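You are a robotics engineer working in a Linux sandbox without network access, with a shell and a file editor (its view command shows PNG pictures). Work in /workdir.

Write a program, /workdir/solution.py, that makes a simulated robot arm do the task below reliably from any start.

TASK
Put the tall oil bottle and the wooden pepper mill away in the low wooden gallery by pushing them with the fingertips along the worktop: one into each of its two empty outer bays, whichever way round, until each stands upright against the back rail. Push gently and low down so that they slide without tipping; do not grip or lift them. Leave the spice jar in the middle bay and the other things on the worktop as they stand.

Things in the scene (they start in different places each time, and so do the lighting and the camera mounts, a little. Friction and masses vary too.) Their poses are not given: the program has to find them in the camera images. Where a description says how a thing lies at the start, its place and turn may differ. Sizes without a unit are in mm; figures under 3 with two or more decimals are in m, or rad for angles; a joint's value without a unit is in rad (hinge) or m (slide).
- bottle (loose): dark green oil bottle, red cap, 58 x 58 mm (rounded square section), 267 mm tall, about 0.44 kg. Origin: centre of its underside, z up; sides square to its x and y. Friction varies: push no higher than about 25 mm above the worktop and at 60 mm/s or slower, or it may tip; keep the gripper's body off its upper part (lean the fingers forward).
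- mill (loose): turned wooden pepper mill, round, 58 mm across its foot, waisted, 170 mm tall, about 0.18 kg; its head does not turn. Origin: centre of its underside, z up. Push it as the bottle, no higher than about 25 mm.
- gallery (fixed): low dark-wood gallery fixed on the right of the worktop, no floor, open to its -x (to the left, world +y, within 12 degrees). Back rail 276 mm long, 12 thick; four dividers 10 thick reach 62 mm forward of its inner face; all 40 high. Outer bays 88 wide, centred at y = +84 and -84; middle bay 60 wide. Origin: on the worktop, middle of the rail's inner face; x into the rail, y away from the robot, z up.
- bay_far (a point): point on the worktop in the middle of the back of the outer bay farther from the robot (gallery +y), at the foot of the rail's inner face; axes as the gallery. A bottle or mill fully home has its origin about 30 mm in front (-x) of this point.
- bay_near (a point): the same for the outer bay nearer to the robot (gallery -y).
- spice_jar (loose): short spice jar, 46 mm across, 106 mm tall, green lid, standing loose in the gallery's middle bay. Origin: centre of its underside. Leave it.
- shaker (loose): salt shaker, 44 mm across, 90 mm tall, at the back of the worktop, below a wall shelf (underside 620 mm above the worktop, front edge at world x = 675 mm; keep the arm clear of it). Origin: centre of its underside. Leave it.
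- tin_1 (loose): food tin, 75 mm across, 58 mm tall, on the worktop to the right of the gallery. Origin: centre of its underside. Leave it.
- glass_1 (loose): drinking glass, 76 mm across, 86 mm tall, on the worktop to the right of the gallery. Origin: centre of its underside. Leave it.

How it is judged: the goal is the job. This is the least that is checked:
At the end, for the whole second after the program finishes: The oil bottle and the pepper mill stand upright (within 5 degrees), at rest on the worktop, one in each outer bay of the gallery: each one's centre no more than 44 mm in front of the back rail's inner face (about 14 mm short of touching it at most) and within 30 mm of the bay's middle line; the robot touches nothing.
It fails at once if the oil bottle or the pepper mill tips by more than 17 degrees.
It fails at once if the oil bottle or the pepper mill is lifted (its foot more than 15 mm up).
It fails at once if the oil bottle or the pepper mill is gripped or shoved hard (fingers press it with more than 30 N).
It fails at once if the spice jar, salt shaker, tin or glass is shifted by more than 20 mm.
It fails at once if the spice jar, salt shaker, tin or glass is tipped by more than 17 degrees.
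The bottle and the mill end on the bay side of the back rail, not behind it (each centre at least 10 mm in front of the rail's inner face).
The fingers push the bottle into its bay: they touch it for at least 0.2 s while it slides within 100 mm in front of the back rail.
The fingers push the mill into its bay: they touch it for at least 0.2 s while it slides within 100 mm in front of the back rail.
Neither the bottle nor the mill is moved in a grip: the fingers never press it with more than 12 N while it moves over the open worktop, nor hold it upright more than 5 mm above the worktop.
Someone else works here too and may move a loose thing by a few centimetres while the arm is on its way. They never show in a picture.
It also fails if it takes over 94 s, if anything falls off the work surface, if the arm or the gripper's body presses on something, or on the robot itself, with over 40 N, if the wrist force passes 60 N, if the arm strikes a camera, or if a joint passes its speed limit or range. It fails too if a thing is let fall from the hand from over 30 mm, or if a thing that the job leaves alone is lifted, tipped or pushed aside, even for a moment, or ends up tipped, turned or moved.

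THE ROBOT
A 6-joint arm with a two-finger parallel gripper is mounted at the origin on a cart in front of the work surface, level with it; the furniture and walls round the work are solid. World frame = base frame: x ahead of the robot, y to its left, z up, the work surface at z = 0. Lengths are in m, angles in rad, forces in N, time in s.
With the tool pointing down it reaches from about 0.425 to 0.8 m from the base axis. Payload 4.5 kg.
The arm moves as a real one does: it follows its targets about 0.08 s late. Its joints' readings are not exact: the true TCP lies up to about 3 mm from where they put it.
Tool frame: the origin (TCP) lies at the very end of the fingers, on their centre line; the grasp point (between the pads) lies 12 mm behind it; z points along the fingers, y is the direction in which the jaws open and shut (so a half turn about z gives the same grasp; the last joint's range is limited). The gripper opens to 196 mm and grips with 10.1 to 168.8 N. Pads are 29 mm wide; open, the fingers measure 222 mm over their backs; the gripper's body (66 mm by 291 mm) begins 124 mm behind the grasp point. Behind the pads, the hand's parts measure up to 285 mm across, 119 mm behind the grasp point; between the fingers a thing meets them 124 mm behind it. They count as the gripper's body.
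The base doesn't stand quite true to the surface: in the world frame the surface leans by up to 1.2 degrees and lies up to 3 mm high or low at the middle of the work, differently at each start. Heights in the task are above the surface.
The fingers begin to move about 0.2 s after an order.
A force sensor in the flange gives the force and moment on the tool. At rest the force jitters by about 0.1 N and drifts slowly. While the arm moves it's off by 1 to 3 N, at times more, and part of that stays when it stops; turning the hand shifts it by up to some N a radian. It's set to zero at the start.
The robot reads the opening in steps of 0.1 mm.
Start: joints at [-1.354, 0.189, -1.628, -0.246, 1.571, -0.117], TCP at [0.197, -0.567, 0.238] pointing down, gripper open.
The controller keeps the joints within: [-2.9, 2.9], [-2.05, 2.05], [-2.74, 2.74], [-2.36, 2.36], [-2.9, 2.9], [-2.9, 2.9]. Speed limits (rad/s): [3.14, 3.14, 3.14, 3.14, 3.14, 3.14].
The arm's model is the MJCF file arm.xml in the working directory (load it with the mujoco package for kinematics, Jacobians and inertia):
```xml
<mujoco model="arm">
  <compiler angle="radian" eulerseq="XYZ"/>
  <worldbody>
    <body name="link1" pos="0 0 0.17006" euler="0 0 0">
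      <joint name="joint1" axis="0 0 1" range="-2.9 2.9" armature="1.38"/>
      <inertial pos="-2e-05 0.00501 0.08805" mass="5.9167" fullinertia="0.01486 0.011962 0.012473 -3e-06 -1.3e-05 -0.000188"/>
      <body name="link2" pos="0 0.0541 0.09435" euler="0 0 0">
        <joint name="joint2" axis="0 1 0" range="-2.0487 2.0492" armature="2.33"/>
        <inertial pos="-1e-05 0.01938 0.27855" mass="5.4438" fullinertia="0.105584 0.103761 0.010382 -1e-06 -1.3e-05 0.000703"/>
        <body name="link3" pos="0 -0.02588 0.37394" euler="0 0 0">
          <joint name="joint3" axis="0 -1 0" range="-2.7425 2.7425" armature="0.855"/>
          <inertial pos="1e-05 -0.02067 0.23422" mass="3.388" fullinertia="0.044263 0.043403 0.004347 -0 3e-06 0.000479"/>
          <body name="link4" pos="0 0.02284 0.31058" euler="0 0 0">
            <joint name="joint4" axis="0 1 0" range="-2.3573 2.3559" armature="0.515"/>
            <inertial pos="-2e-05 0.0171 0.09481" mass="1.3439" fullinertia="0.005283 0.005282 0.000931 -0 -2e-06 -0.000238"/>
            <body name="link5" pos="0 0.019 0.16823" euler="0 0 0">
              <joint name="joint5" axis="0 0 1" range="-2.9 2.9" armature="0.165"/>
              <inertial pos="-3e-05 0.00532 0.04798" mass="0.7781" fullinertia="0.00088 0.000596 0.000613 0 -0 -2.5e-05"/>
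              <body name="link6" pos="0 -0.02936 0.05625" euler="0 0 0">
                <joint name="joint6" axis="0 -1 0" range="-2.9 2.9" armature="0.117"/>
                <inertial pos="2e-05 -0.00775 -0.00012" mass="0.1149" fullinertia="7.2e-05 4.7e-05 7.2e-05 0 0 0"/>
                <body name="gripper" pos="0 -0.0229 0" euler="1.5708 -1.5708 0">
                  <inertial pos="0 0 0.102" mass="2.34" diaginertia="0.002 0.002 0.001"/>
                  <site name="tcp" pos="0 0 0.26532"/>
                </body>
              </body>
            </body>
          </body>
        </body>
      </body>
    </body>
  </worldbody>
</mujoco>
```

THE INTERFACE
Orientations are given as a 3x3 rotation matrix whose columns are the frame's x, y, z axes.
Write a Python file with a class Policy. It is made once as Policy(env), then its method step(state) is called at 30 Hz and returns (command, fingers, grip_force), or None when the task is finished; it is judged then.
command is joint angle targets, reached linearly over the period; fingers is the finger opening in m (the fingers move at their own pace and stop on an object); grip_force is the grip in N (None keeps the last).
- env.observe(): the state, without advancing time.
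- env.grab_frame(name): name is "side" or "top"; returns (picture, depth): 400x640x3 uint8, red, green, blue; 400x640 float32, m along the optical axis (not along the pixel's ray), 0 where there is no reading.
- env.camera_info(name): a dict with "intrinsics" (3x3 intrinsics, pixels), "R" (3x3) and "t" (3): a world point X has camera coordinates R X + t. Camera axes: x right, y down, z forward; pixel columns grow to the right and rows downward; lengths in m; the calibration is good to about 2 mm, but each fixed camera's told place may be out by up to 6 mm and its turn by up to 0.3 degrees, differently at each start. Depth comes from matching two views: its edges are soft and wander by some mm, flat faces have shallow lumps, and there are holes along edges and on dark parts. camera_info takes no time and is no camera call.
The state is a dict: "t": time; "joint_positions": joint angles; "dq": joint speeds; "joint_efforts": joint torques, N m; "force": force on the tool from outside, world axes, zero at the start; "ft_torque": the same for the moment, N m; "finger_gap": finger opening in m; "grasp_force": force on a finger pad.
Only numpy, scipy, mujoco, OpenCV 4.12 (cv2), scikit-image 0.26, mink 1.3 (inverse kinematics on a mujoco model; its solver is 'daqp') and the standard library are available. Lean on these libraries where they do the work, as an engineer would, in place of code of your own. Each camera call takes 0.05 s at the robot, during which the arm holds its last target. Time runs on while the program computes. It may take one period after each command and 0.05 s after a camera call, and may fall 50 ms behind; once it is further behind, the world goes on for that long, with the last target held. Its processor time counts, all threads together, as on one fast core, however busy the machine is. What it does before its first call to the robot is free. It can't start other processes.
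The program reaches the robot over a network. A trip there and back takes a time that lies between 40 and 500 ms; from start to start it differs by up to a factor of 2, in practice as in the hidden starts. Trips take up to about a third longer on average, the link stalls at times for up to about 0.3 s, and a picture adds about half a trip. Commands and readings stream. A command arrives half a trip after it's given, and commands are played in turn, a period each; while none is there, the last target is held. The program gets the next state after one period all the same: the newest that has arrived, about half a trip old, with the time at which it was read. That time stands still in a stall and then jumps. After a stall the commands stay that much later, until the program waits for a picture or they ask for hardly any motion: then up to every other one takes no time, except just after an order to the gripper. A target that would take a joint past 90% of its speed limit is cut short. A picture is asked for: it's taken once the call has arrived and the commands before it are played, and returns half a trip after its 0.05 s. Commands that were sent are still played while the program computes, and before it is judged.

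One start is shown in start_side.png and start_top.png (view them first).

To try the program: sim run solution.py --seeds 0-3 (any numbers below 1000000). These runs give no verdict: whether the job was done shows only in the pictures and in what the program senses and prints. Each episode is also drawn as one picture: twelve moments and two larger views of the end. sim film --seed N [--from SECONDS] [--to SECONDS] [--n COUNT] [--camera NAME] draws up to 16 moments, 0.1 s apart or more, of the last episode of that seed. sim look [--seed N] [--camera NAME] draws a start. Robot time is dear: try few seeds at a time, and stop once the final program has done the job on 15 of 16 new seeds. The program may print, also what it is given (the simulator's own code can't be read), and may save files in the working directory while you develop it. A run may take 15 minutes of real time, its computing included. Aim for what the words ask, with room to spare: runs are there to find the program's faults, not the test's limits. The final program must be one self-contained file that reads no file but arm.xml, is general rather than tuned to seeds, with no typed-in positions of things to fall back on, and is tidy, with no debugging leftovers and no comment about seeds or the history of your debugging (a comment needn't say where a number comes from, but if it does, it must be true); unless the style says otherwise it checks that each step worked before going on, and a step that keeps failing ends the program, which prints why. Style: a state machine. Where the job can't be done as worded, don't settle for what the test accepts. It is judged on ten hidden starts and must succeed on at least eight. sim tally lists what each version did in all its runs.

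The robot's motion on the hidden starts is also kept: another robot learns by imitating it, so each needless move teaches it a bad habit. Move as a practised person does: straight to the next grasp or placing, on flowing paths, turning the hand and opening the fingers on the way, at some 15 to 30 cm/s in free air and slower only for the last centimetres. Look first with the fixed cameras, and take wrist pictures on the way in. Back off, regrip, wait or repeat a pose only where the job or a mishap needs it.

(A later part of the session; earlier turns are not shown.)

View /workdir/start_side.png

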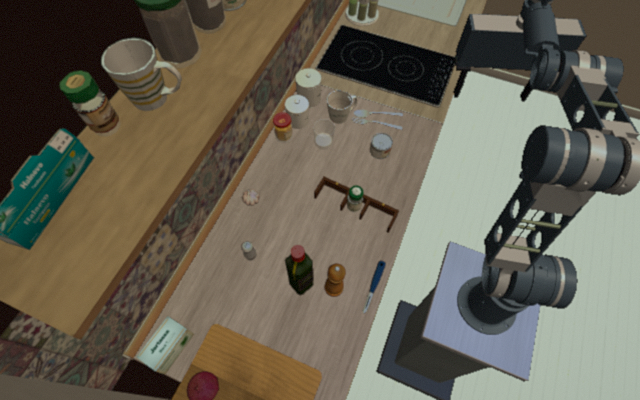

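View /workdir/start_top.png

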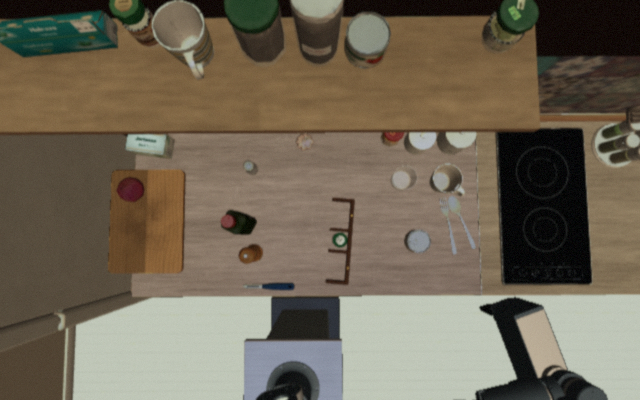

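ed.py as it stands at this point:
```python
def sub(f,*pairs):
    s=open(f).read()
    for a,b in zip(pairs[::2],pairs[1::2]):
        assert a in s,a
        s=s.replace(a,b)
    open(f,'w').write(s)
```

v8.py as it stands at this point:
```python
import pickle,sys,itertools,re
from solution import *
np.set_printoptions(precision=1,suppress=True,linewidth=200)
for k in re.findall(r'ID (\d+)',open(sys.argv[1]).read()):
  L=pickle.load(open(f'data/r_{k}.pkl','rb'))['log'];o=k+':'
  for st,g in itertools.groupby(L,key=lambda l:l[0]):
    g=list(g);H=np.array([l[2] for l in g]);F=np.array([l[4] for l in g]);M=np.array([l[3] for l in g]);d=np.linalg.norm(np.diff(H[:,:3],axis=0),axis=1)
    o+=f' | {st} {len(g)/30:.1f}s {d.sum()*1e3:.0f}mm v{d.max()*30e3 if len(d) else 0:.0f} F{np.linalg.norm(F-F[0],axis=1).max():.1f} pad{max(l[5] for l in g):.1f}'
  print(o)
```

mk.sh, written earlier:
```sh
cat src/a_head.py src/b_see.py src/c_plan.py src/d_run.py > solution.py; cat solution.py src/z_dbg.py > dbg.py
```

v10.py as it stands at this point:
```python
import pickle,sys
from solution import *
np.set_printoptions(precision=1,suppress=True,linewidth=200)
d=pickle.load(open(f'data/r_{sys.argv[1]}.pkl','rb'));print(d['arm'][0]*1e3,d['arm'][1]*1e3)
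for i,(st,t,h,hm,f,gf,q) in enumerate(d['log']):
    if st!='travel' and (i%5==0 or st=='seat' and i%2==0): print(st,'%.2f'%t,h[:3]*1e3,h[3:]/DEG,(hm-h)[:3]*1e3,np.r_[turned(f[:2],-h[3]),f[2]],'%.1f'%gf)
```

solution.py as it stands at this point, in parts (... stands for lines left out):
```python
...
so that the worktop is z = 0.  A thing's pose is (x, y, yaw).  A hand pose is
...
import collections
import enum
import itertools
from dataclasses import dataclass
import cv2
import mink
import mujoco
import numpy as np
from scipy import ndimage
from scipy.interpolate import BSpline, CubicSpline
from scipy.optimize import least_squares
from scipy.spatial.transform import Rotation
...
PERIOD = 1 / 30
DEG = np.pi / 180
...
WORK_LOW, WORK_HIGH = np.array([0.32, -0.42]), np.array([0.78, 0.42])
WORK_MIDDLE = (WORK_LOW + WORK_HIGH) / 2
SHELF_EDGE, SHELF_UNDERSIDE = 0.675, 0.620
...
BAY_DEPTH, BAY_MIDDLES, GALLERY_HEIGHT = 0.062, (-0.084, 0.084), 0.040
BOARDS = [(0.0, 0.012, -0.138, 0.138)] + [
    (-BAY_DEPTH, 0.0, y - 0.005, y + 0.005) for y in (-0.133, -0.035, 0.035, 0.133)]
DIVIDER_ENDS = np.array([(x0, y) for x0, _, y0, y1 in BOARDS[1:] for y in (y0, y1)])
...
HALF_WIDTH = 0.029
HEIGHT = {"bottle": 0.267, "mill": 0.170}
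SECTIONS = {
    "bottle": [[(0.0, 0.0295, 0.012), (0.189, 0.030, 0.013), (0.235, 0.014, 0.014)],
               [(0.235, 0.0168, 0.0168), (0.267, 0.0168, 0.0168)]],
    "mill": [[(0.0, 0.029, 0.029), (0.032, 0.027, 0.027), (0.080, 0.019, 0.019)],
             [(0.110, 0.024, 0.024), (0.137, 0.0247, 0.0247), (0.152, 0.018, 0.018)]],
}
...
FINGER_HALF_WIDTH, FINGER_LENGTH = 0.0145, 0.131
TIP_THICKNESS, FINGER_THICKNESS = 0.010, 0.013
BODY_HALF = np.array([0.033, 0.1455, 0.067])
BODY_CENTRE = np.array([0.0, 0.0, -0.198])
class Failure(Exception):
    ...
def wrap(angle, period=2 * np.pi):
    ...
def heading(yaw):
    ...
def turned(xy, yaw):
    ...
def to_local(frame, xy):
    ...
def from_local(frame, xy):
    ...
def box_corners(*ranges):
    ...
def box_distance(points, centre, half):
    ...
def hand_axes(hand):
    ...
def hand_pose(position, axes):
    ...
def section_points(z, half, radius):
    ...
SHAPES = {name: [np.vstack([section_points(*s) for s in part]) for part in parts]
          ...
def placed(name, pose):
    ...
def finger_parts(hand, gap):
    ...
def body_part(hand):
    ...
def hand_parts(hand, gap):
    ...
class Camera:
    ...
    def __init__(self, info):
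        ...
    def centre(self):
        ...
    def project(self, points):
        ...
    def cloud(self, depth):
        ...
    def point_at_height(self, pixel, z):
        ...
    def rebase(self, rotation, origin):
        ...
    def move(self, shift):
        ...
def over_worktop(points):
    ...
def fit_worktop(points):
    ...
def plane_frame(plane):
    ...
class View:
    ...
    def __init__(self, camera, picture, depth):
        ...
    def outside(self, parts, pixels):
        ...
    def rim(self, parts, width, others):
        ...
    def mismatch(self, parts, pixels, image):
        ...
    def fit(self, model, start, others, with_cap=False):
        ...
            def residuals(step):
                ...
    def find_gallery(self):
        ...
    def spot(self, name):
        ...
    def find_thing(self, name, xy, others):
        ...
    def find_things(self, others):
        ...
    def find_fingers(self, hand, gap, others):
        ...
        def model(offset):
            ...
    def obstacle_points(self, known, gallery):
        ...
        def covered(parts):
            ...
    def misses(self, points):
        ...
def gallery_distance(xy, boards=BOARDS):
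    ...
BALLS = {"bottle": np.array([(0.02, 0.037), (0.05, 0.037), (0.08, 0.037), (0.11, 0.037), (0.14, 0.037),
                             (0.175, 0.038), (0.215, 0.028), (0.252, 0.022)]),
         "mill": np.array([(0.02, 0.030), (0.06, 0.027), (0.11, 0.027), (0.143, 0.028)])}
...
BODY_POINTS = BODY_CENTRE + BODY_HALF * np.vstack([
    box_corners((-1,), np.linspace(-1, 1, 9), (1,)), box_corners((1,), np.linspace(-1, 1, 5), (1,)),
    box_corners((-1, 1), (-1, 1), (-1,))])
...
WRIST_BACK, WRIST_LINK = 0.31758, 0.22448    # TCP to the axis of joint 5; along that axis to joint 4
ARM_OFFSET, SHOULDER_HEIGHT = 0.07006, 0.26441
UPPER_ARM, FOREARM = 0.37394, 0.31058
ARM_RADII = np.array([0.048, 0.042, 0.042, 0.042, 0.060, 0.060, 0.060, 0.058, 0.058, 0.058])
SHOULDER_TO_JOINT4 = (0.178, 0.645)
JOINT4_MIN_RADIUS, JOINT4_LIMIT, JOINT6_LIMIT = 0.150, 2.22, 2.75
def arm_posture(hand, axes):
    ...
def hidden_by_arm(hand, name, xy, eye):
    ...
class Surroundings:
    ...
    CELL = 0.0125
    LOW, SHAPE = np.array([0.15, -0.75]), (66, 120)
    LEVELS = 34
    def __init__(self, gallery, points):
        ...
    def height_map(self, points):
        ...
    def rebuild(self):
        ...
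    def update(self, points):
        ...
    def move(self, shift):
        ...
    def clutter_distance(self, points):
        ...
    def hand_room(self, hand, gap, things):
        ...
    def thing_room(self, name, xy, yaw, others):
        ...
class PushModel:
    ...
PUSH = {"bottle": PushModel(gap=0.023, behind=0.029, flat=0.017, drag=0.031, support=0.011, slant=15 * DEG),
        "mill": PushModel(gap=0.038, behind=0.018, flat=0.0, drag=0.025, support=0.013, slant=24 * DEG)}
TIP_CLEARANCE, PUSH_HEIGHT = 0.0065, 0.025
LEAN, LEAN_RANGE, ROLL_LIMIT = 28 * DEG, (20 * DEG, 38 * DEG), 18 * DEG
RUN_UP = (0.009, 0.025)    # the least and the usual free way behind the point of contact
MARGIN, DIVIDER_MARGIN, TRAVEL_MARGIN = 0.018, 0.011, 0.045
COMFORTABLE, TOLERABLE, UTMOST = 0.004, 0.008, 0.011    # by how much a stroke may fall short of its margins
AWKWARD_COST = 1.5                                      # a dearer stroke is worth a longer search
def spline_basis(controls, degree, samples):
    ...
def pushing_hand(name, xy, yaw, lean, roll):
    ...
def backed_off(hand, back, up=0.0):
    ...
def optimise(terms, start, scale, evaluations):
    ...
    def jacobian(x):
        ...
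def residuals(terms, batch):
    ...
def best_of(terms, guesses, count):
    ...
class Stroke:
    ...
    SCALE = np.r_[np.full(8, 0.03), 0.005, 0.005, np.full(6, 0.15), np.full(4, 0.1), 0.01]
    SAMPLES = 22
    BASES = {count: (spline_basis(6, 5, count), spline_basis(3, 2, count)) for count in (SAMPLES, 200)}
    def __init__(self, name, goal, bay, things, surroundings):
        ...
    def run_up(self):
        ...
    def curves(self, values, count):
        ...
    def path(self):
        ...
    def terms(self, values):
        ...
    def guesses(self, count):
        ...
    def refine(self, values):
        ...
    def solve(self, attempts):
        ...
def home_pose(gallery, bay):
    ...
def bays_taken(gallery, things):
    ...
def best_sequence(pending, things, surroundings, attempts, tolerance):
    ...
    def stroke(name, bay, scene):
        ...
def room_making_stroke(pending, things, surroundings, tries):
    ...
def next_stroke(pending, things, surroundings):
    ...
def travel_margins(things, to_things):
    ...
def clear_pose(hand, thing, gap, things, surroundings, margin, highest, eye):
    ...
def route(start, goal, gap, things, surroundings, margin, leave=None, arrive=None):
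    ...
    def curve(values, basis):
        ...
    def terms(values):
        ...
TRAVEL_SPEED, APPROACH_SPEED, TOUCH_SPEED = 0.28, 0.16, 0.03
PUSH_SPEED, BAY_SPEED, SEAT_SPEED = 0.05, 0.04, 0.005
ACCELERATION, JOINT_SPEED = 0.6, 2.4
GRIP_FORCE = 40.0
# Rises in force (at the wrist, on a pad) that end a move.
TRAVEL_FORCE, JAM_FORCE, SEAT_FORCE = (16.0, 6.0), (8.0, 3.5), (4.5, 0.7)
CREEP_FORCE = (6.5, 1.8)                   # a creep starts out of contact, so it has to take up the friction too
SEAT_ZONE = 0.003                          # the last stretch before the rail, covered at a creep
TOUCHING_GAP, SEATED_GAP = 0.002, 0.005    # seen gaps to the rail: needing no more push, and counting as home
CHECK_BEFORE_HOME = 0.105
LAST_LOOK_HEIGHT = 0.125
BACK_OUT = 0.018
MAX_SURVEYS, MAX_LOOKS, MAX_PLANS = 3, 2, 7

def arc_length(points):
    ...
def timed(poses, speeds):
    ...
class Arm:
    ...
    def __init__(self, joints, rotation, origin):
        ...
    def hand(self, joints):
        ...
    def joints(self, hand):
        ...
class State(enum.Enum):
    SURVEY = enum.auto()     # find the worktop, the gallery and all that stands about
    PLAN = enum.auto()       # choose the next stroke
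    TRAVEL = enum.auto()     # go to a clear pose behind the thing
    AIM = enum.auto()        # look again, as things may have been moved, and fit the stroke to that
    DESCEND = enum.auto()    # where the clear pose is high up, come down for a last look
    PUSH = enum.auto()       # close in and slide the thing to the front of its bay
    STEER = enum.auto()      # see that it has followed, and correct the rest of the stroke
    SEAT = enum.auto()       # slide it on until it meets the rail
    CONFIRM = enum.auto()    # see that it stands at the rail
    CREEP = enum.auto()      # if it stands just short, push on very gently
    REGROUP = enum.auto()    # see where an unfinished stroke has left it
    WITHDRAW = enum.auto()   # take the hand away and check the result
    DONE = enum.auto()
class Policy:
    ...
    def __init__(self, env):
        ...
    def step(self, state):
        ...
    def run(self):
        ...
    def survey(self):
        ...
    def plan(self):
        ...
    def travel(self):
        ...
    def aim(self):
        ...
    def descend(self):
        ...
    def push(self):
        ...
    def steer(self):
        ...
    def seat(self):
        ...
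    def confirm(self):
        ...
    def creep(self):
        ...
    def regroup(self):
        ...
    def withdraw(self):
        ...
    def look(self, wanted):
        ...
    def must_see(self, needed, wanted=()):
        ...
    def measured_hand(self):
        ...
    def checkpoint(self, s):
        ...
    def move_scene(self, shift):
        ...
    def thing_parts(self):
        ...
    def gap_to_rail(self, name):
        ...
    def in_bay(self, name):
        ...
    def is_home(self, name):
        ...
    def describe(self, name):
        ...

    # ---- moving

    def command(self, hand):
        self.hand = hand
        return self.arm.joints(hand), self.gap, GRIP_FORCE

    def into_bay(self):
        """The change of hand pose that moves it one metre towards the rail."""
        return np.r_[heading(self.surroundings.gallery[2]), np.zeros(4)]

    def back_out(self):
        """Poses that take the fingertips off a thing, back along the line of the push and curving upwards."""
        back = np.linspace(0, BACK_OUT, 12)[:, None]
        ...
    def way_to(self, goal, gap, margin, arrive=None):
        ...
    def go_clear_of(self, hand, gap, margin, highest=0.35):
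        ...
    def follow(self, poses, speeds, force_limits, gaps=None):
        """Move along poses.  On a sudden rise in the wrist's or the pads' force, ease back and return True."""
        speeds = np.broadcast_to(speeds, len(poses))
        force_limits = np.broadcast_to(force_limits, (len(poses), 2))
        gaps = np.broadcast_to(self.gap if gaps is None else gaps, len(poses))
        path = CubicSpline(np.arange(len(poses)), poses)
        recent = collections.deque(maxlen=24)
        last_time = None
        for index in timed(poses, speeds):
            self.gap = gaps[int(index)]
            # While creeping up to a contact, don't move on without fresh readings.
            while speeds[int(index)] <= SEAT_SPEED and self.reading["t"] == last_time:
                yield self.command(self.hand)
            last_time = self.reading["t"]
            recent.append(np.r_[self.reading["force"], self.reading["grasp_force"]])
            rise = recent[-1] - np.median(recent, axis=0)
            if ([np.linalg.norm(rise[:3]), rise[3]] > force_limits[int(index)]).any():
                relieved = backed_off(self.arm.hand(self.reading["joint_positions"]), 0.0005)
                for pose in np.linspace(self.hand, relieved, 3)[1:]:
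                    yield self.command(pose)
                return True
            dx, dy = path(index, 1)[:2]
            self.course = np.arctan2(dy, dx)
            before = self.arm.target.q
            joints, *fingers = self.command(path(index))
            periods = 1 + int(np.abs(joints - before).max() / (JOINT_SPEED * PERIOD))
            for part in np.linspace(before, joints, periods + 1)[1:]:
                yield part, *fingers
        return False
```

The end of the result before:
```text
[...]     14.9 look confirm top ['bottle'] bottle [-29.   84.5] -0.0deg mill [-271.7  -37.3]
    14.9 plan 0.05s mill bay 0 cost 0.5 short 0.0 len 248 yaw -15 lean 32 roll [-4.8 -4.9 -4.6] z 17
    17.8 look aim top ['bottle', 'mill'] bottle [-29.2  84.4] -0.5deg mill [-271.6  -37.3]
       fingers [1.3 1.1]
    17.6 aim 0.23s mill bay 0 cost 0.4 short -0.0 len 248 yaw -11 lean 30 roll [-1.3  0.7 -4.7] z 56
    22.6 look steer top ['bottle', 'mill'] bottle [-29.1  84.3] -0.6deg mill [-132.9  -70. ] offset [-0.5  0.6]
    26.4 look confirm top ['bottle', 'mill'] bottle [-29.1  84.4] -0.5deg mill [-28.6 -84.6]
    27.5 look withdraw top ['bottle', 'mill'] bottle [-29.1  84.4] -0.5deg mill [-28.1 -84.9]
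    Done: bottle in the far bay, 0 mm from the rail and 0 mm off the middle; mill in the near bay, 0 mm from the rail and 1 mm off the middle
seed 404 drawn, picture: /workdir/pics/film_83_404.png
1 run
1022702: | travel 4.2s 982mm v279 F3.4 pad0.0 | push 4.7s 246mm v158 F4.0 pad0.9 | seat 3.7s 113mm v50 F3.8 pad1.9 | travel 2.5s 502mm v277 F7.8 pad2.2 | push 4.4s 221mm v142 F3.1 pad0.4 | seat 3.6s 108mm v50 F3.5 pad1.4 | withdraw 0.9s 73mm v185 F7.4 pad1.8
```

```bash
cd /workdir && export OMP_NUM_THREADS=1 OPENBLAS_NUM_THREADS=1 && python - <<'E'
import pickle,sys
from solution import *
np.set_printoptions(precision=1,suppress=True,linewidth=200)
d=pickle.load(open(f'data/r_1022702.pkl','rb'))
for i,(st,t,h,hm,f,gf,q) in enumerate(d['log']):
    if 13.9<t<15.3 or (25.6<t<26.8): print(st,'%.2f'%t,h[:3]*1e3,(hm-h)[:3]*1e3,np.r_[turned(f[:2],-h[3]),f[2]],'%.2f'%gf)
E
```

```text
seat 13.91 [ 554.  -111.6   16.2] [0.8 2.3 0.2] [-0.   0.7 -0.6] 0.54
seat 13.94 [ 554.  -111.8   16.2] [0.8 2.2 0.2] [-0.1 -0.2 -1. ] 0.54
seat 13.97 [ 553.9 -111.9   16.2] [0.8 2.2 0.2] [-0.5  0.5 -0.7] 0.54
seat 14.01 [ 553.9 -112.1   16.2] [0.8 2.2 0.2] [-0.2  0.1 -0.2] 0.55
seat 14.04 [ 553.8 -112.2   16.2] [0.8 2.1 0.3] [-0.3  0.2  0.1] 0.55
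seat 14.07 [ 553.8 -112.3   16.2] [0.8 2.1 0.3] [-0.2  0.3 -0.7] 0.55
seat 14.11 [ 553.8 -112.4   16.2] [0.8 2.  0.3] [-0.4 -0.1 -0.8] 0.55
seat 14.14 [ 553.8 -112.5   16.2] [0.8 1.9 0.3] [-0.4 -0.2  0. ] 0.55
seat 14.18 [ 553.7 -112.8   16.2] [0.8 2.  0.4] [-0.3  0.1 -0.4] 0.54
seat 14.21 [ 553.7 -113.1   16.2] [0.7 2.1 0.4] [-0.4  0.2 -0.2] 0.54
seat 14.24 [ 553.8 -113.2   16.2] [0.6 2.1 0.4] [-0.6  0.2  0.1] 0.54
seat 14.28 [ 553.8 -113.4   16.2] [0.6 2.1 0.5] [-0.3  0.6 -0.3] 0.54
seat 14.31 [ 553.8 -113.6   16.2] [0.5 2.1 0.5] [-0.4  0.6 -0.6] 0.54
seat 14.34 [ 553.8 -113.8   16.2] [0.5 2.2 0.5] [-0.5  0.3 -1.1] 0.55
seat 14.38 [ 553.8 -114.    16.2] [0.4 2.2 0.5] [-1.2  0.2 -1.2] 0.93
seat 14.41 [ 553.8 -114.1   16.2] [0.4 2.3 0.5] [-1.8  0.  -1.2] 1.19
seat 14.44 [ 553.9 -112.8   16.4] [0.2 0.9 0.2] [-2.   0.1 -0.6] 1.52
seat 14.47 [ 554.1 -111.4   16.7] [-0.  -0.6 -0. ] [-3.  -0.1  0.3] 1.87
travel 14.51 [ 554.1 -111.2   16.7] [-0.  -0.7 -0.1] [-4.  -0.8  1. ] 2.22
travel 15.14 [ 554.1 -110.9   16.7] [-0.1 -1.  -0.3] [-2.1  1.6  1.8] 1.40
travel 15.18 [ 554.1 -110.3   16.7] [-0.2 -1.6 -0.3] [-1.5  1.6  1.5] 1.20
travel 15.21 [ 554.1 -109.2   16.7] [-0.2 -2.6 -0.3] [-1.3  1.5  1.4] 1.02
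travel 15.24 [ 554.1 -107.6   16.9] [-0.2 -4.3 -0.5] [-0.3  1.4  0.6] 0.80
travel 15.28 [ 554.1 -105.4   17.3] [-0.2 -6.4 -0.9] [ 0.6  0.5 -0.1] 0.38
seat 25.61 [ 384.4 -125.3   15.4] [ 0.1  1.  -0. ] [ 0.1  0.1 -0.4] 0.35
seat 25.64 [ 384.4 -125.5   15.4] [ 0.1  1.  -0. ] [ 0.3  0.4 -0.4] 0.35
seat 25.68 [ 384.4 -125.6   15.4] [ 0.1  1.  -0. ] [ 0.1  0.7 -0.2] 0.35
seat 25.71 [ 384.3 -125.8   15.4] [ 0.1  1.  -0. ] [ 0.4  0.8 -0.4] 0.35
seat 25.74 [ 384.3 -126.    15.4] [ 0.1  1.  -0. ] [ 0.8 -0.  -0.3] 0.35
seat 25.77 [ 384.3 -126.1   15.4] [ 0.1  1.  -0. ] [ 0.5  0.6 -0.8] 0.34
seat 25.81 [ 384.3 -126.2   15.4] [ 0.1  0.9 -0. ] [ 0.6  0.6 -0. ] 0.35
seat 25.83 [ 384.3 -126.4   15.4] [ 0.1  1.  -0. ] [ 0.5  0.3 -0.3] 0.34
seat 25.88 [ 384.3 -126.6   15.4] [ 0.  1. -0.] [ 0.4  0.3 -0.5] 0.35
seat 25.91 [ 384.3 -126.8   15.4] [ 0.  1. -0.] [0.4 0.  0. ] 0.34
seat 25.94 [ 384.3 -127.    15.4] [ 0.  1. -0.] [ 1.   0.4 -0.3] 0.34
seat 25.98 [ 384.3 -127.1   15.4] [-0.  1. -0.] [ 0.8  0.3 -0.1] 0.35
seat 26.00 [ 384.3 -127.3   15.4] [-0.  1. -0.] [1.  0.2 0.4] 0.35
seat 26.04 [ 384.3 -127.5   15.4] [-0.  1. -0.] [ 0.  -0.3 -0. ] 0.58
seat 26.07 [ 384.3 -127.6   15.4] [-0.  1. -0.] [-0.6  0.2  0.3] 0.83
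seat 26.11 [ 384.4 -126.9   15.4] [0.  0.2 0. ] [-1.5 -0.1  0.7] 1.11
seat 26.14 [ 384.4 -126.3   15.4] [ 0.1 -0.6  0. ] [-2.8 -0.2  1. ] 1.41
withdraw 26.18 [ 384.4 -126.1   15.4] [ 0.1 -0.9  0. ] [-3.7  0.1  1.3] 1.80
withdraw 26.45 [ 384.4 -125.8   15.4] [-0.3 -0.8 -0.3] [-0.7  1.5  1.6] 1.22
withdraw 26.48 [ 384.3 -125.2   15.4] [-0.3 -1.4 -0.3] [-0.1  1.2  1.8] 1.16
withdraw 26.52 [ 384.3 -124.1   15.5] [-0.3 -2.5 -0.3] [-0.2  1.   1.6] 1.09
withdraw 26.55 [ 384.3 -122.5   15.6] [-0.3 -4.1 -0.5] [0.3 1.7 1.4] 0.98
withdraw 26.58 [ 384.3 -120.2   16. ] [-0.2 -6.2 -0.8] [0.5 1.3 0.9] 0.78
withdraw 26.62 [ 384.2 -117.4   16.7] [-0.3 -9.  -1.5] [1.1 0.5 0.8] 0.45
withdraw 26.65 [ 384.2 -113.9   17.9] [ -0.4 -12.   -2.7] [1.9 0.2 0.4] 0.09
withdraw 26.68 [ 384.1 -110.    19.8] [ -0.5 -15.2  -4.6] [2.4 0.  0.6] 0.00
withdraw 26.72 [ 384.1 -105.7   22.4] [ -0.6 -18.2  -7.1] [ 2.7  0.1 -0.5] 0.00
withdraw 26.75 [ 384.  -100.9   25.4] [ -0.5 -21.2  -9.9] [ 3.4  0.1 -0.8] 0.00
withdraw 26.78 [383.9 -96.   28.8] [ -0.5 -23.8 -12.8] [ 2.8 -0.1 -0.7] 0.00
```

```bash
cd /workdir && python - <<'E'
from ed import sub
sub('src/d_run.py', """        last_time = None
""", "", """            # While creeping up to a contact, don't move on without fresh readings.
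            while speeds[int(index)] <= SEAT_SPEED and self.reading["t"] == last_time:
                yield self.command(self.hand)
            last_time = self.reading["t"]
""", """            # While creeping up to a contact, slow down whenever the orders run ahead of the readings.
            for _ in range(4):
                if speeds[int(index)] <= SEAT_SPEED and self.lead() > CREEP_LEAD:
                    yield self.command(self.hand)
""", """    def into_bay(self):
""", """    def lead(self):
        \"\"\"How far the hand's ordered place lies ahead of its newest reading.\"\"\"
        return (self.hand - self.arm.hand(self.reading["joint_positions"]))[:2] @ heading(self.hand[3])

    def into_bay(self):
""", """SEAT_ZONE = 0.003  """, """CREEP_LEAD = 0.0011
SEAT_ZONE = 0.003  """)
E
sh mk.sh; awk 'length>120' solution.py; python -m pyflakes solution.py; md5sum solution.py
sim run dbg.py --seeds 404 > log404.txt 2>&1; cut -c1-200 log404.txt; python v8.py log404.txt
export OMP_NUM_THREADS=1 OPENBLAS_NUM_THREADS=1; ID=$(grep -o 'ID [0-9]*' log404.txt | cut -c4-); python - $ID <<'E'
import pickle,sys
from solution import *
np.set_printoptions(precision=1,suppress=True,linewidth=200)
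d=pickle.load(open(f'data/r_{sys.argv[1]}.pkl','rb'));L=d['log']
ends=[i for i in range(len(L)-1) if L[i][0]=='seat' and L[i+1][0]!='seat']
for e in ends:
  for st,t,h,hm,f,gf,q in L[e-36:e+4:2]: print(st,'%.2f'%t,h[:3]*1e3,(hm-h)[:3]*1e3,np.r_[turned(f[:2],-h[3]),f[2]],'%.2f'%gf)
E
```

```text
7b0ae98715eb85592ac6dbac0bee4df4  solution.py
seed 404: ran (28.46 s, 1.8 s of it while the program computed)
  peaks (forces smoothed over 0.04 s; joint_speed as a share of its limit): {'wrist_N': 9.85, 'joint_speed': 0.39}; upsets: ['bottle was moved 27 mm at 4.9 s']
  printed:
    ID 1022702
    0.5 plan 0.91s bottle bay 1 cost 0.8 short 0.2 len 275 yaw 14 lean 28 roll [ 2.1 -7.9 -9.8] z 246
    5.8 look aim top ['bottle', 'mill'] bottle [-279.9  113.9] 13.0deg MOVED [19.6 18.8] mill [-271.7  -37.3]
       fingers [-1.7 -5.4]
    5.6 aim 0.18s bottle bay 1 cost 0.7 short 0.1 len 254 yaw 14 lean 29 roll [ 1.9 -6.6 -8.8] z 54
    10.8 look steer top ['bottle'] bottle [-134.2  103.8] -18.9deg mill [-271.7  -37.3] offset [-2.6 -0.5] skew -0.1
    14.9 look confirm top ['bottle'] bottle [-29.1  84.4] 0.4deg mill [-271.7  -37.3]
    14.9 plan 0.06s mill bay 0 cost 0.5 short 0.0 len 248 yaw -15 lean 32 roll [-4.9 -4.9 -4.6] z 17
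    17.3 look aim top ['bottle', 'mill'] bottle [-29.1  84.4] -0.4deg mill [-271.7  -37.4]
       fingers [1.7 0.9]
    17.1 aim 0.21s mill bay 0 cost 0.4 short -0.0 len 248 yaw -11 lean 29 roll [-1.3  0.8 -4.8] z 56
    22.1 look steer top ['bottle', 'mill'] bottle [-29.1  84.3] -0.6deg mill [-133.3  -70.9] offset [-0.6 -0. ]
    25.9 look confirm top ['bottle', 'mill'] bottle [-29.1  84.3] -0.4deg mill [-28.6 -84.6]
    27.1 look withdraw top ['bottle', 'mill'] bottle [-29.1  84.3] -0.4deg mill [-28.1 -85. ]
    Done: bottle in the far bay, 0 mm from the rail and 0 mm off the middle; mill in the near bay, 0 mm from the rail and 1 mm off the middle
seed 404 drawn, picture: /workdir/pics/film_84_404.png
1 run
1022702: | travel 4.2s 982mm v279 F3.4 pad0.0 | push 4.7s 246mm v158 F3.9 pad1.0 | seat 3.8s 110mm v50 F4.5 pad2.2 | travel 2.1s 384mm v272 F9.1 pad2.6 | push 4.4s 221mm v142 F3.7 pad0.4 | seat 3.6s 108mm v50 F4.0 pad1.4 | withdraw 0.9s 73mm v185 F7.5 pad1.8
seat 13.41 [ 554.7 -108.9   16.2] [ 2.1  7.  -0. ] [-0.5  0.1 -1.2] 0.53
seat 13.47 [ 554.5 -109.4   16.2] [ 1.7  5.6 -0. ] [ 0.2 -0.3 -0.9] 0.53
seat 13.54 [ 554.4 -109.8   16.2] [ 1.3  4.5 -0. ] [ 0.6 -0.7 -1.2] 0.53
seat 13.61 [ 554.3 -110.1   16.2] [ 1.1  3.7 -0. ] [ 0.6 -0.5 -0.5] 0.53
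seat 13.68 [ 554.2 -110.5   16.2] [ 0.9  3.1 -0. ] [-0.1 -0.3 -1.1] 0.54
seat 13.73 [ 554.1 -110.9   16.2] [0.9 2.8 0. ] [-0.3  0.5 -1. ] 0.54
seat 13.81 [ 554.1 -110.9   16.2] [0.7 2.2 0.1] [-0.1  1.4 -0.3] 0.54
seat 13.88 [ 554.1 -110.9   16.2] [0.6 1.7 0.2] [-0.3  0.9 -0.7] 0.54
seat 13.94 [ 554.  -111.    16.2] [0.5 1.4 0.2] [-0.1 -0.1 -1. ] 0.54
seat 14.01 [ 554.  -111.2   16.2] [0.5 1.2 0.3] [-0.2  0.1 -0.2] 0.54
seat 14.07 [ 553.9 -111.5   16.2] [0.5 1.2 0.3] [-0.2  0.3 -0.6] 0.55
seat 14.14 [ 553.8 -111.8   16.2] [0.5 1.1 0.4] [-0.3 -0.3  0. ] 0.53
seat 14.21 [ 553.7 -112.1   16.2] [0.6 1.2 0.4] [-0.3  0.3 -0.2] 0.54
seat 14.28 [ 553.7 -112.1   16.2] [0.5 1.1 0.4] [-0.3  0.5 -0.3] 0.55
seat 14.34 [ 553.6 -112.4   16.2] [0.6 1.1 0.5] [-0.5  0.2 -1. ] 0.55
seat 14.41 [ 553.5 -112.7   16.2] [0.6 1.2 0.5] [-0.6  0.4 -1.3] 0.54
seat 14.47 [ 553.6 -113.    16.2] [0.5 1.2 0.5] [-1.5  0.4 -0.4] 1.11
seat 14.54 [ 553.6 -113.    16.2] [0.4 1.1 0.4] [-2.6 -0.2  0.7] 1.61
seat 14.61 [ 553.9 -111.4   16.6] [-0.  -0.6 -0. ] [-4.  -0.7  1.7] 2.16
travel 15.08 [ 553.9 -111.    16.6] [-0.1 -1.  -0.2] [-1.3  1.5  1.8] 1.27
seat 24.49 [ 384.8 -120.9   15.1] [ 0.2  3.5 -0.1] [ 0.9  0.4 -0.5] 0.35
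seat 24.56 [ 384.7 -121.6   15.1] [ 0.2  2.8 -0.1] [ 0.6 -0.1 -0.3] 0.35
seat 24.62 [ 384.7 -122.2   15.1] [ 0.1  2.2 -0.1] [ 0.4 -0.5 -0.1] 0.35
seat 24.69 [ 384.6 -122.7   15.1] [ 0.1  1.8 -0.1] [ 0.5  1.  -0.6] 0.35
seat 24.76 [ 384.6 -123.1   15.2] [ 0.1  1.5 -0.1] [ 0.5  1.2 -0.2] 0.35
seat 24.82 [ 384.6 -123.5   15.2] [ 0.1  1.3 -0.1] [ 1.   1.1 -0.2] 0.34
seat 24.89 [ 384.6 -123.9   15.2] [ 0.1  1.1 -0. ] [0.9 0.7 0.1] 0.34
seat 24.96 [ 384.5 -124.2   15.2] [ 0.1  1.1 -0. ] [0.5 0.9 0.2] 0.34
seat 25.02 [ 384.5 -124.5   15.2] [ 0.1  1.  -0. ] [ 0.7  0.1 -0.1] 0.34
seat 25.09 [ 384.5 -124.9   15.2] [ 0.1  1.  -0. ] [1.3 0.8 1. ] 0.34
seat 25.16 [ 384.5 -125.2   15.2] [ 0.1  1.  -0. ] [0.3 0.6 0.1] 0.34
seat 25.23 [ 384.4 -125.6   15.2] [ 0.1  1.  -0. ] [0.5 0.9 0.1] 0.34
seat 25.29 [ 384.4 -125.9   15.3] [ 0.1  1.  -0. ] [-0.1  1.2 -0. ] 0.34
seat 25.36 [ 384.4 -126.2   15.3] [ 0.   0.9 -0. ] [ 0.4  0.6 -0.2] 0.34
seat 25.43 [ 384.4 -126.6   15.3] [ 0.  1. -0.] [-0.3  0.9  0.1] 0.34
seat 25.49 [ 384.4 -126.9   15.3] [-0.  1. -0.] [ 0.1  0.8 -0. ] 0.34
seat 25.56 [ 384.4 -127.2   15.3] [-0.  1. -0.] [-0.   1.1  0.4] 0.36
seat 25.62 [ 384.5 -127.5   15.3] [-0.  1. -0.] [-1.   0.6  0.2] 0.82
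seat 25.69 [ 384.5 -126.2   15.3] [ 0.1 -0.6  0. ] [-3.1  0.7  0.6] 1.41
withdraw 26.05 [ 384.5 -125.7   15.3] [-0.3 -0.8 -0.3] [-0.6  1.   1.5] 1.11
```

```bash
cd /workdir && md5sum solution.py && sim run solution.py --seeds 500-507 2>&1 | tee log500.txt | grep -v drawn | cut -c1-220
```

```text
7b0ae98715eb85592ac6dbac0bee4df4  solution.py
seed 500: ran (29.62 s, 1.32 s of it while the program computed)
  peaks (forces smoothed over 0.04 s; joint_speed as a share of its limit): {'wrist_N': 7.76, 'joint_speed': 0.41}; upsets: ['bottle was moved 22 mm at 4.3 s']
  printed:
    Done: bottle in the near bay, 0 mm from the rail and 2 mm off the middle; mill in the far bay, 0 mm from the rail and 2 mm off the middle
seed 501: ran (28.8 s, 1.25 s of it while the program computed)
  peaks (forces smoothed over 0.04 s; joint_speed as a share of its limit): {'wrist_N': 8.69, 'joint_speed': 0.31}
  printed:
    Done: bottle in the near bay, 0 mm from the rail and 0 mm off the middle; mill in the far bay, 0 mm from the rail and 3 mm off the middle
seed 502: ran (24.17 s, 1.31 s of it while the program computed)
  peaks (forces smoothed over 0.04 s; joint_speed as a share of its limit): {'wrist_N': 5.37, 'joint_speed': 0.34}; upsets: ['bottle was moved 20 mm at 3.7 s']
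  printed:
    Done: bottle in the far bay, 0 mm from the rail and 0 mm off the middle; mill in the near bay, 0 mm from the rail and 1 mm off the middle
seed 503: ran (25.07 s, 1.49 s of it while the program computed)
  peaks (forces smoothed over 0.04 s; joint_speed as a share of its limit): {'wrist_N': 6.95, 'joint_speed': 0.33}
  printed:
    Done: bottle in the near bay, 0 mm from the rail and 0 mm off the middle; mill in the far bay, 1 mm from the rail and 1 mm off the middle
seed 504: ran (25.18 s, 1.22 s of it while the program computed)
  peaks (forces smoothed over 0.04 s; joint_speed as a share of its limit): {'wrist_N': 5.26, 'joint_speed': 0.28}
  printed:
    Done: bottle in the far bay, 0 mm from the rail and 0 mm off the middle; mill in the near bay, 0 mm from the rail and 1 mm off the middle
seed 505: ran (24.82 s, 1.21 s of it while the program computed)
  peaks (forces smoothed over 0.04 s; joint_speed as a share of its limit): {'wrist_N': 8.08, 'joint_speed': 0.56}
  printed:
    Done: bottle in the far bay, 0 mm from the rail and 0 mm off the middle; mill in the near bay, 0 mm from the rail and 1 mm off the middle
seed 506: ran (24.36 s, 1.3 s of it while the program computed)
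  peaks (forces smoothed over 0.04 s; joint_speed as a share of its limit): {'wrist_N': 5.21, 'joint_speed': 0.26}; upsets: ['bottle was moved 34 mm at 4.4 s']
  printed:
    Done: bottle in the far bay, 0 mm from the rail and 0 mm off the middle; mill in the near bay, 0 mm from the rail and 1 mm off the middle
seed 507: ran (32.12 s, 2.48 s of it while the program computed)
  peaks (forces smoothed over 0.04 s; joint_speed as a share of its limit): {'wrist_N': 6.28, 'joint_speed': 0.27}
  printed:
    Done: bottle in the near bay, 0 mm from the rail and 0 mm off the middle; mill in the far bay, 0 mm from the rail and 4 mm off the middle
8 run
```

```bash
cd /workdir && sim run solution.py --seeds 508-515 2>&1 | tee log508.txt | grep -v drawn | cut -c1-220; grep drawn log500.txt log508.txt
```

```text
seed 508: ran (28.56 s, 4.92 s of it while the program computed)
  peaks (forces smoothed over 0.04 s; joint_speed as a share of its limit): {'wrist_N': 3.8, 'joint_speed': 0.72}; upsets: ['bottle was moved 34 mm at 7.1 s']
  printed:
    Done: bottle in the far bay, 0 mm from the rail and 2 mm off the middle; mill in the near bay, 0 mm from the rail and 2 mm off the middle
seed 509: ran (29.68 s, 1.47 s of it while the program computed)
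  peaks (forces smoothed over 0.04 s; joint_speed as a share of its limit): {'wrist_N': 7.88, 'joint_speed': 0.32}
  printed:
    Done: bottle in the near bay, 0 mm from the rail and 0 mm off the middle; mill in the far bay, 0 mm from the rail and 0 mm off the middle
seed 510: ran (26.38 s, 1.17 s of it while the program computed)
  peaks (forces smoothed over 0.04 s; joint_speed as a share of its limit): {'wrist_N': 7.39, 'joint_speed': 0.5}
  printed:
    Done: bottle in the near bay, 0 mm from the rail and 3 mm off the middle; mill in the far bay, 0 mm from the rail and 1 mm off the middle
seed 511: ran (26.61 s, 1.24 s of it while the program computed)
  peaks (forces smoothed over 0.04 s; joint_speed as a share of its limit): {'wrist_N': 5.89, 'joint_speed': 0.36}
  printed:
    Done: bottle in the near bay, 0 mm from the rail and 0 mm off the middle; mill in the far bay, 0 mm from the rail and 2 mm off the middle
seed 512: ran (28.77 s, 1.1 s of it while the program computed)
  peaks (forces smoothed over 0.04 s; joint_speed as a share of its limit): {'wrist_N': 6.27, 'joint_speed': 0.43}
  printed:
    Done: bottle in the near bay, 0 mm from the rail and 2 mm off the middle; mill in the far bay, 0 mm from the rail and 2 mm off the middle
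seed 513: ran (32.38 s, 1.27 s of it while the program computed)
  peaks (forces smoothed over 0.04 s; joint_speed as a share of its limit): {'wrist_N': 7.01, 'joint_speed': 0.32}; upsets: ['bottle was moved 31 mm at 4.2 s']
  printed:
    Done: bottle in the near bay, 0 mm from the rail and 0 mm off the middle; mill in the far bay, 0 mm from the rail and 2 mm off the middle
seed 514: ran (11.43 s, 9.76 s of it while the program computed)
  peaks (forces smoothed over 0.04 s; joint_speed as a share of its limit): {'wrist_N': 0.03, 'joint_speed': 0.0}
  printed:
    Giving up in PLAN: there is no safe way to push the bottle or the mill.
seed 515: ran (29.83 s, 1.39 s of it while the program computed)
  peaks (forces smoothed over 0.04 s; joint_speed as a share of its limit): {'wrist_N': 7.49, 'joint_speed': 0.31}
  printed:
    Done: bottle in the far bay, 0 mm from the rail and 0 mm off the middle; mill in the near bay, 1 mm from the rail and 0 mm off the middle
8 run
log500.txt:seed 500 drawn, picture: /workdir/pics/film_92_500.png
log500.txt:seed 501 drawn, picture: /workdir/pics/film_92_501.png
log500.txt:seed 502 drawn, picture: /workdir/pics/film_92_502.png
log500.txt:seed 503 drawn, picture: /workdir/pics/film_92_503.png
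log500.txt:seed 504 drawn, picture: /workdir/pics/film_92_504.png
log500.txt:seed 505 drawn, picture: /workdir/pics/film_92_505.png
log500.txt:seed 506 drawn, picture: /workdir/pics/film_92_506.png
log500.txt:seed 507 drawn, picture: /workdir/pics/film_92_507.png
log508.txt:seed 508 drawn, picture: /workdir/pics/film_100_508.png
log508.txt:seed 509 drawn, picture: /workdir/pics/film_100_509.png
log508.txt:seed 510 drawn, picture: /workdir/pics/film_100_510.png
log508.txt:seed 511 drawn, picture: /workdir/pics/film_100_511.png
log508.txt:seed 512 drawn, picture: /workdir/pics/film_100_512.png
log508.txt:seed 513 drawn, picture: /workdir/pics/film_100_513.png
log508.txt:seed 515 drawn, picture: /workdir/pics/film_100_515.png
```

```bash
cd /workdir && python - <<'E'
import cv2,glob,numpy as np
fs=[glob.glob(f'pics/film_*_{s}.png')[0] for s in range(500,516) if glob.glob(f'pics/film_*_{s}.png')]
T=[];S=[]
for f in fs:
    im=cv2.imread(f); n=f[-7:-4]
    t=im[675+125:675+335,170:500].copy(); t=cv2.resize(t,None,fx=1.3,fy=1.3,interpolation=cv2.INTER_CUBIC); cv2.putText(t,n,(5,20),0,.7,(0,255,255),2); T.append(t)
    a=im[0:225,0:300].astype(float); b=im[450:675,900:1200].astype(float)
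    d=np.dstack([a.mean(2),a.mean(2),b.mean(2)]).astype(np.uint8)[25:215,60:230]
    d=cv2.resize(d,None,fx=2.2,fy=2.2,interpolation=cv2.INTER_CUBIC); cv2.putText(d,n,(5,20),0,.7,(0,255,255),2); S.append(d)
for L,name,w in((T,'ends',4),(S,'diffs',5)):
    while len(L)%w: L.append(0*L[0])
    cv2.imwrite(f'pics/{name}.png',np.vstack([np.hstack(L[i:i+w]) for i in range(0,len(L),w)]))
E
sim look --seed 514 --camera top; sim tally | tail -30
```

View /workdir/pics/ends.png

View /workdir/pics/diffs.png

```text
picture: /workdir/pics/look_1.png
versions 1-9: 49 runs
version 10, dbg.py: 1 runs, on seeds 103; peak wrist force 23 N, highest fall 0 mm, largest shift of a thing to be left alone 0 mm
version 11, dbg.py: 1 runs, on seeds 103; peak wrist force 5 N, highest fall 0 mm, largest shift of a thing to be left alone 0 mm
version 12, dbg.py: 4 runs, on seeds 4,103,203-204; peak wrist force 6 N, highest fall 0 mm, largest shift of a thing to be left alone 0 mm
version 13, solution.py: 8 runs, on seeds 200-207; peak wrist force 8 N, highest fall 0 mm, largest shift of a thing to be left alone 0 mm
version 14, dbg2.py: 1 runs, on seeds 7; peak wrist force 9 N, highest fall 0 mm, largest shift of a thing to be left alone 0 mm
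version 15, dbg.py: 1 runs, on seeds 204; peak wrist force 7 N, highest fall 0 mm, largest shift of a thing to be left alone 0 mm
version 16, solution.py: 8 runs, on seeds 300-307; peak wrist force 10 N, highest fall 0 mm, largest shift of a thing to be left alone 0 mm
version 17, dbg.py: 1 runs, on seeds 300; peak wrist force 6 N, highest fall 0 mm, largest shift of a thing to be left alone 0 mm
version 18, solution.py: 8 runs, on seeds 400-407; peak wrist force 18 N, highest fall 0 mm, largest shift of a thing to be left alone 0 mm
version 19, dbg.py: 1 runs, on seeds 404; peak wrist force 16 N, highest fall 0 mm, largest shift of a thing to be left alone 0 mm
version 20, dbg.py: 1 runs, on seeds 404; peak wrist force 10 N, highest fall 0 mm, largest shift of a thing to be left alone 0 mm
version 21, solution.py as it stands: 16 runs, on seeds 500-515; peak wrist force 9 N, highest fall 0 mm, largest shift of a thing to be left alone 0 mm
```

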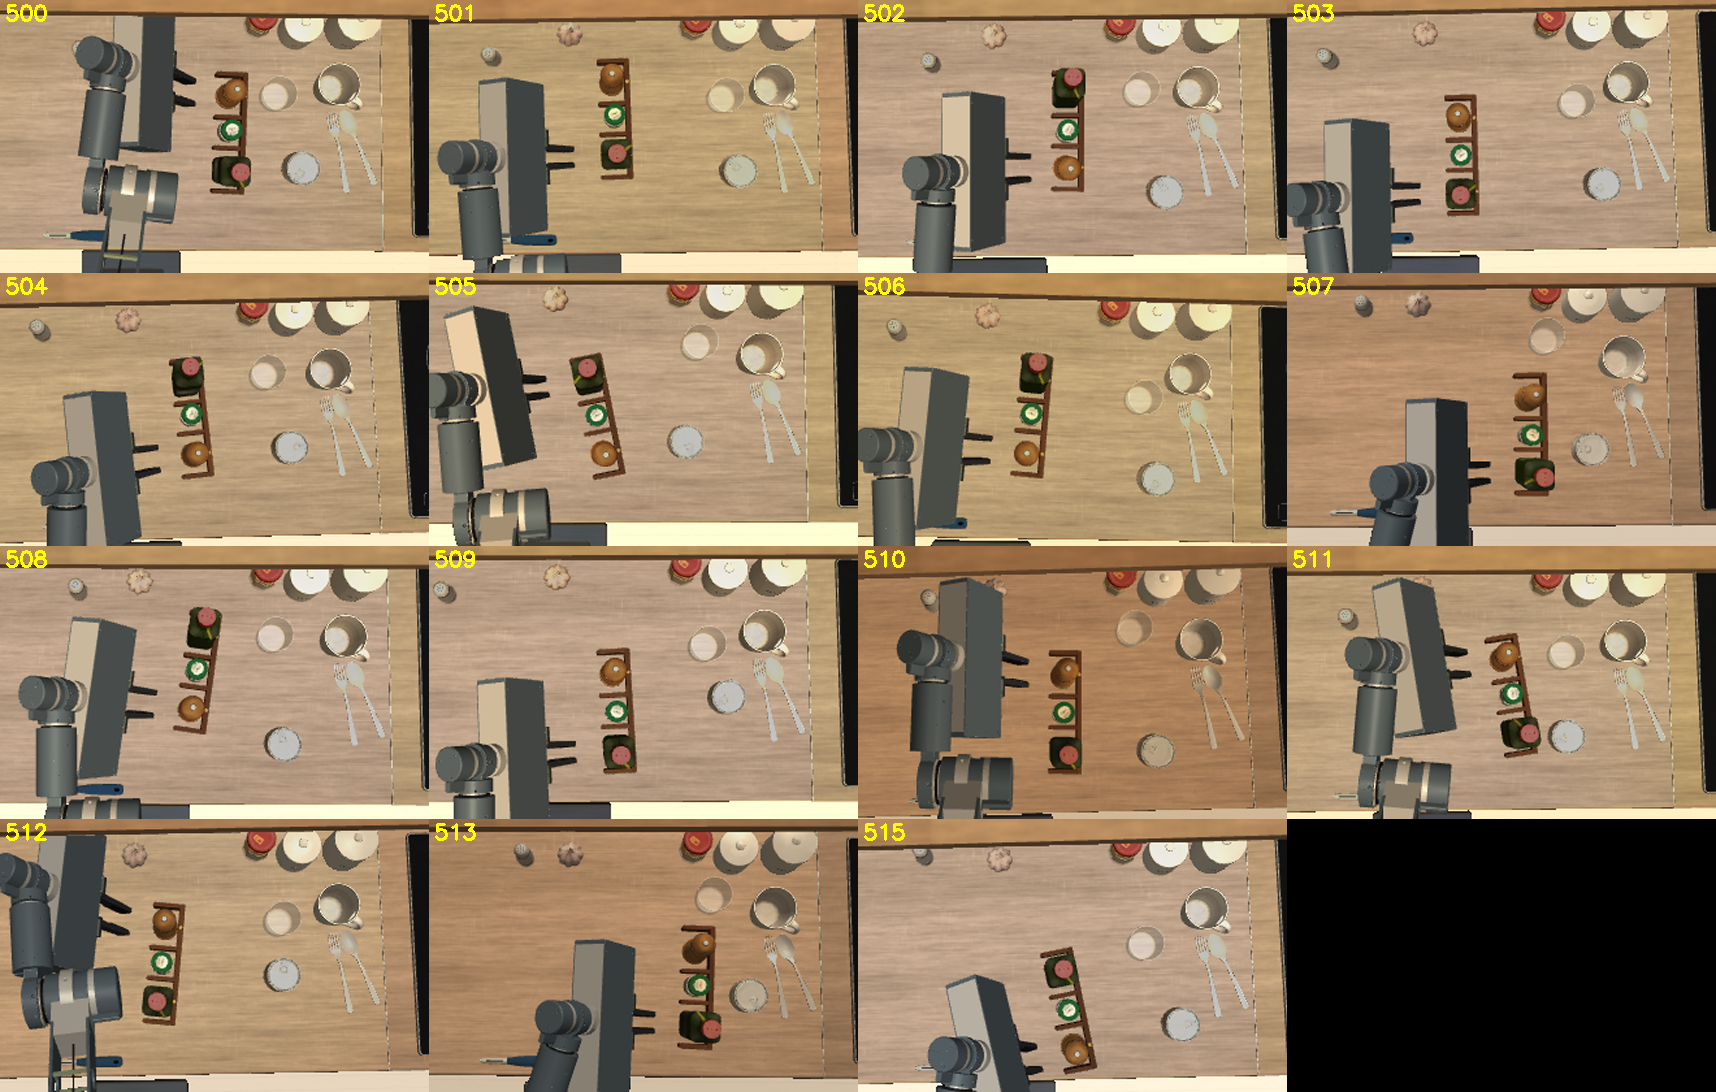

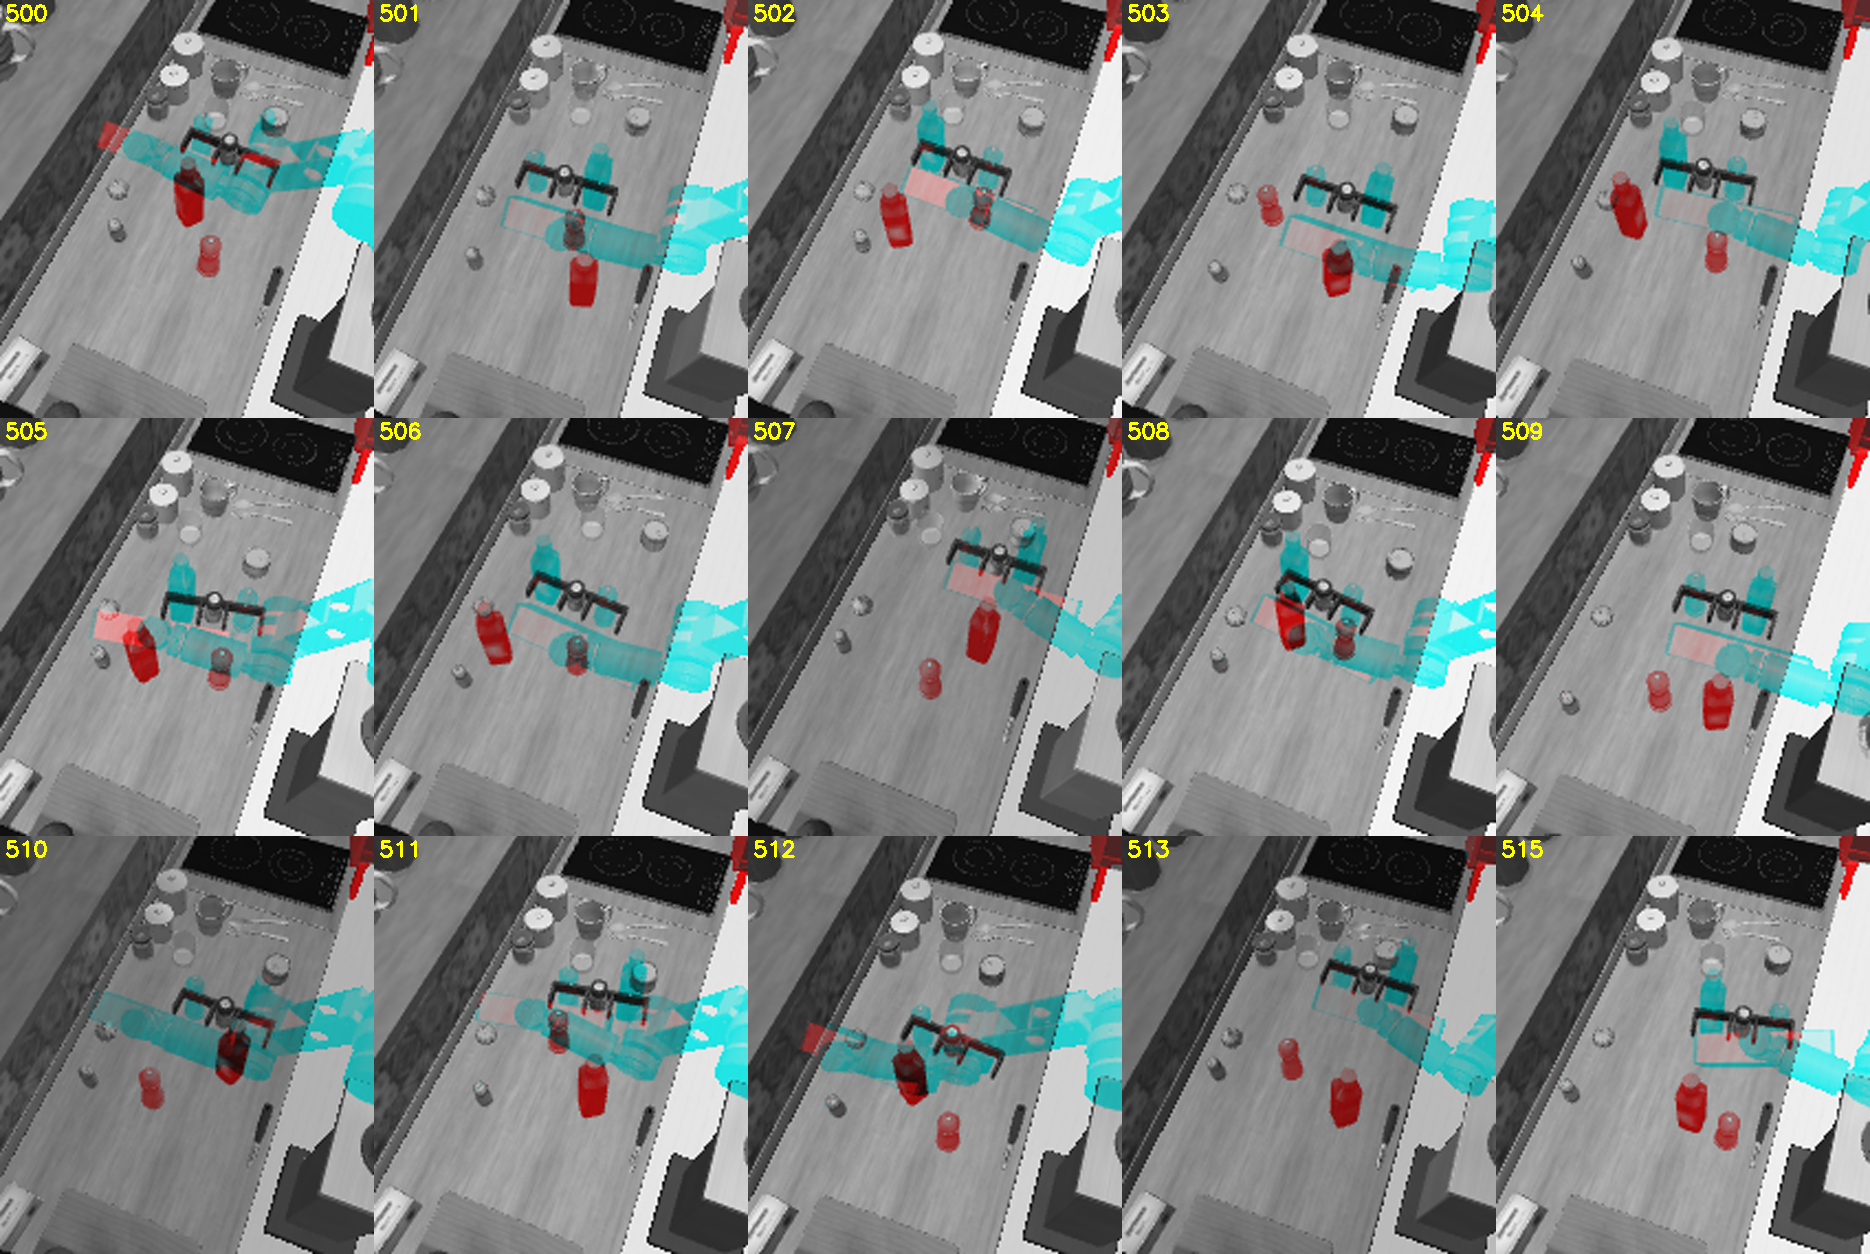

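View /workdir/pics/look_1.png

```bash
cd /workdir && md5sum solution.py; python -m pyflakes solution.py; awk 'length>120' solution.py; grep -niE "seed|debug|pickle|open\(|todo" solution.py; wc -l solution.py
```

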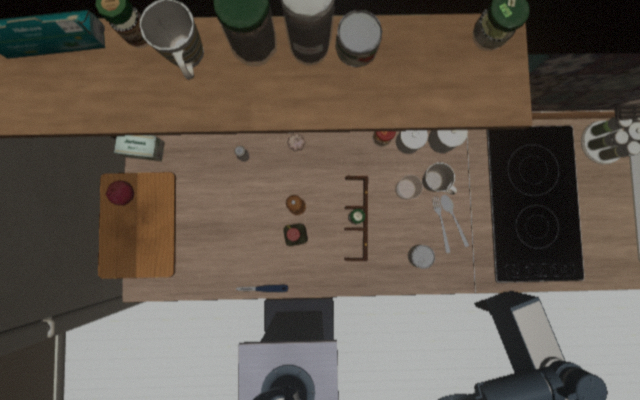

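```text
7b0ae98715eb85592ac6dbac0bee4df4  solution.py
1208 solution.py
```

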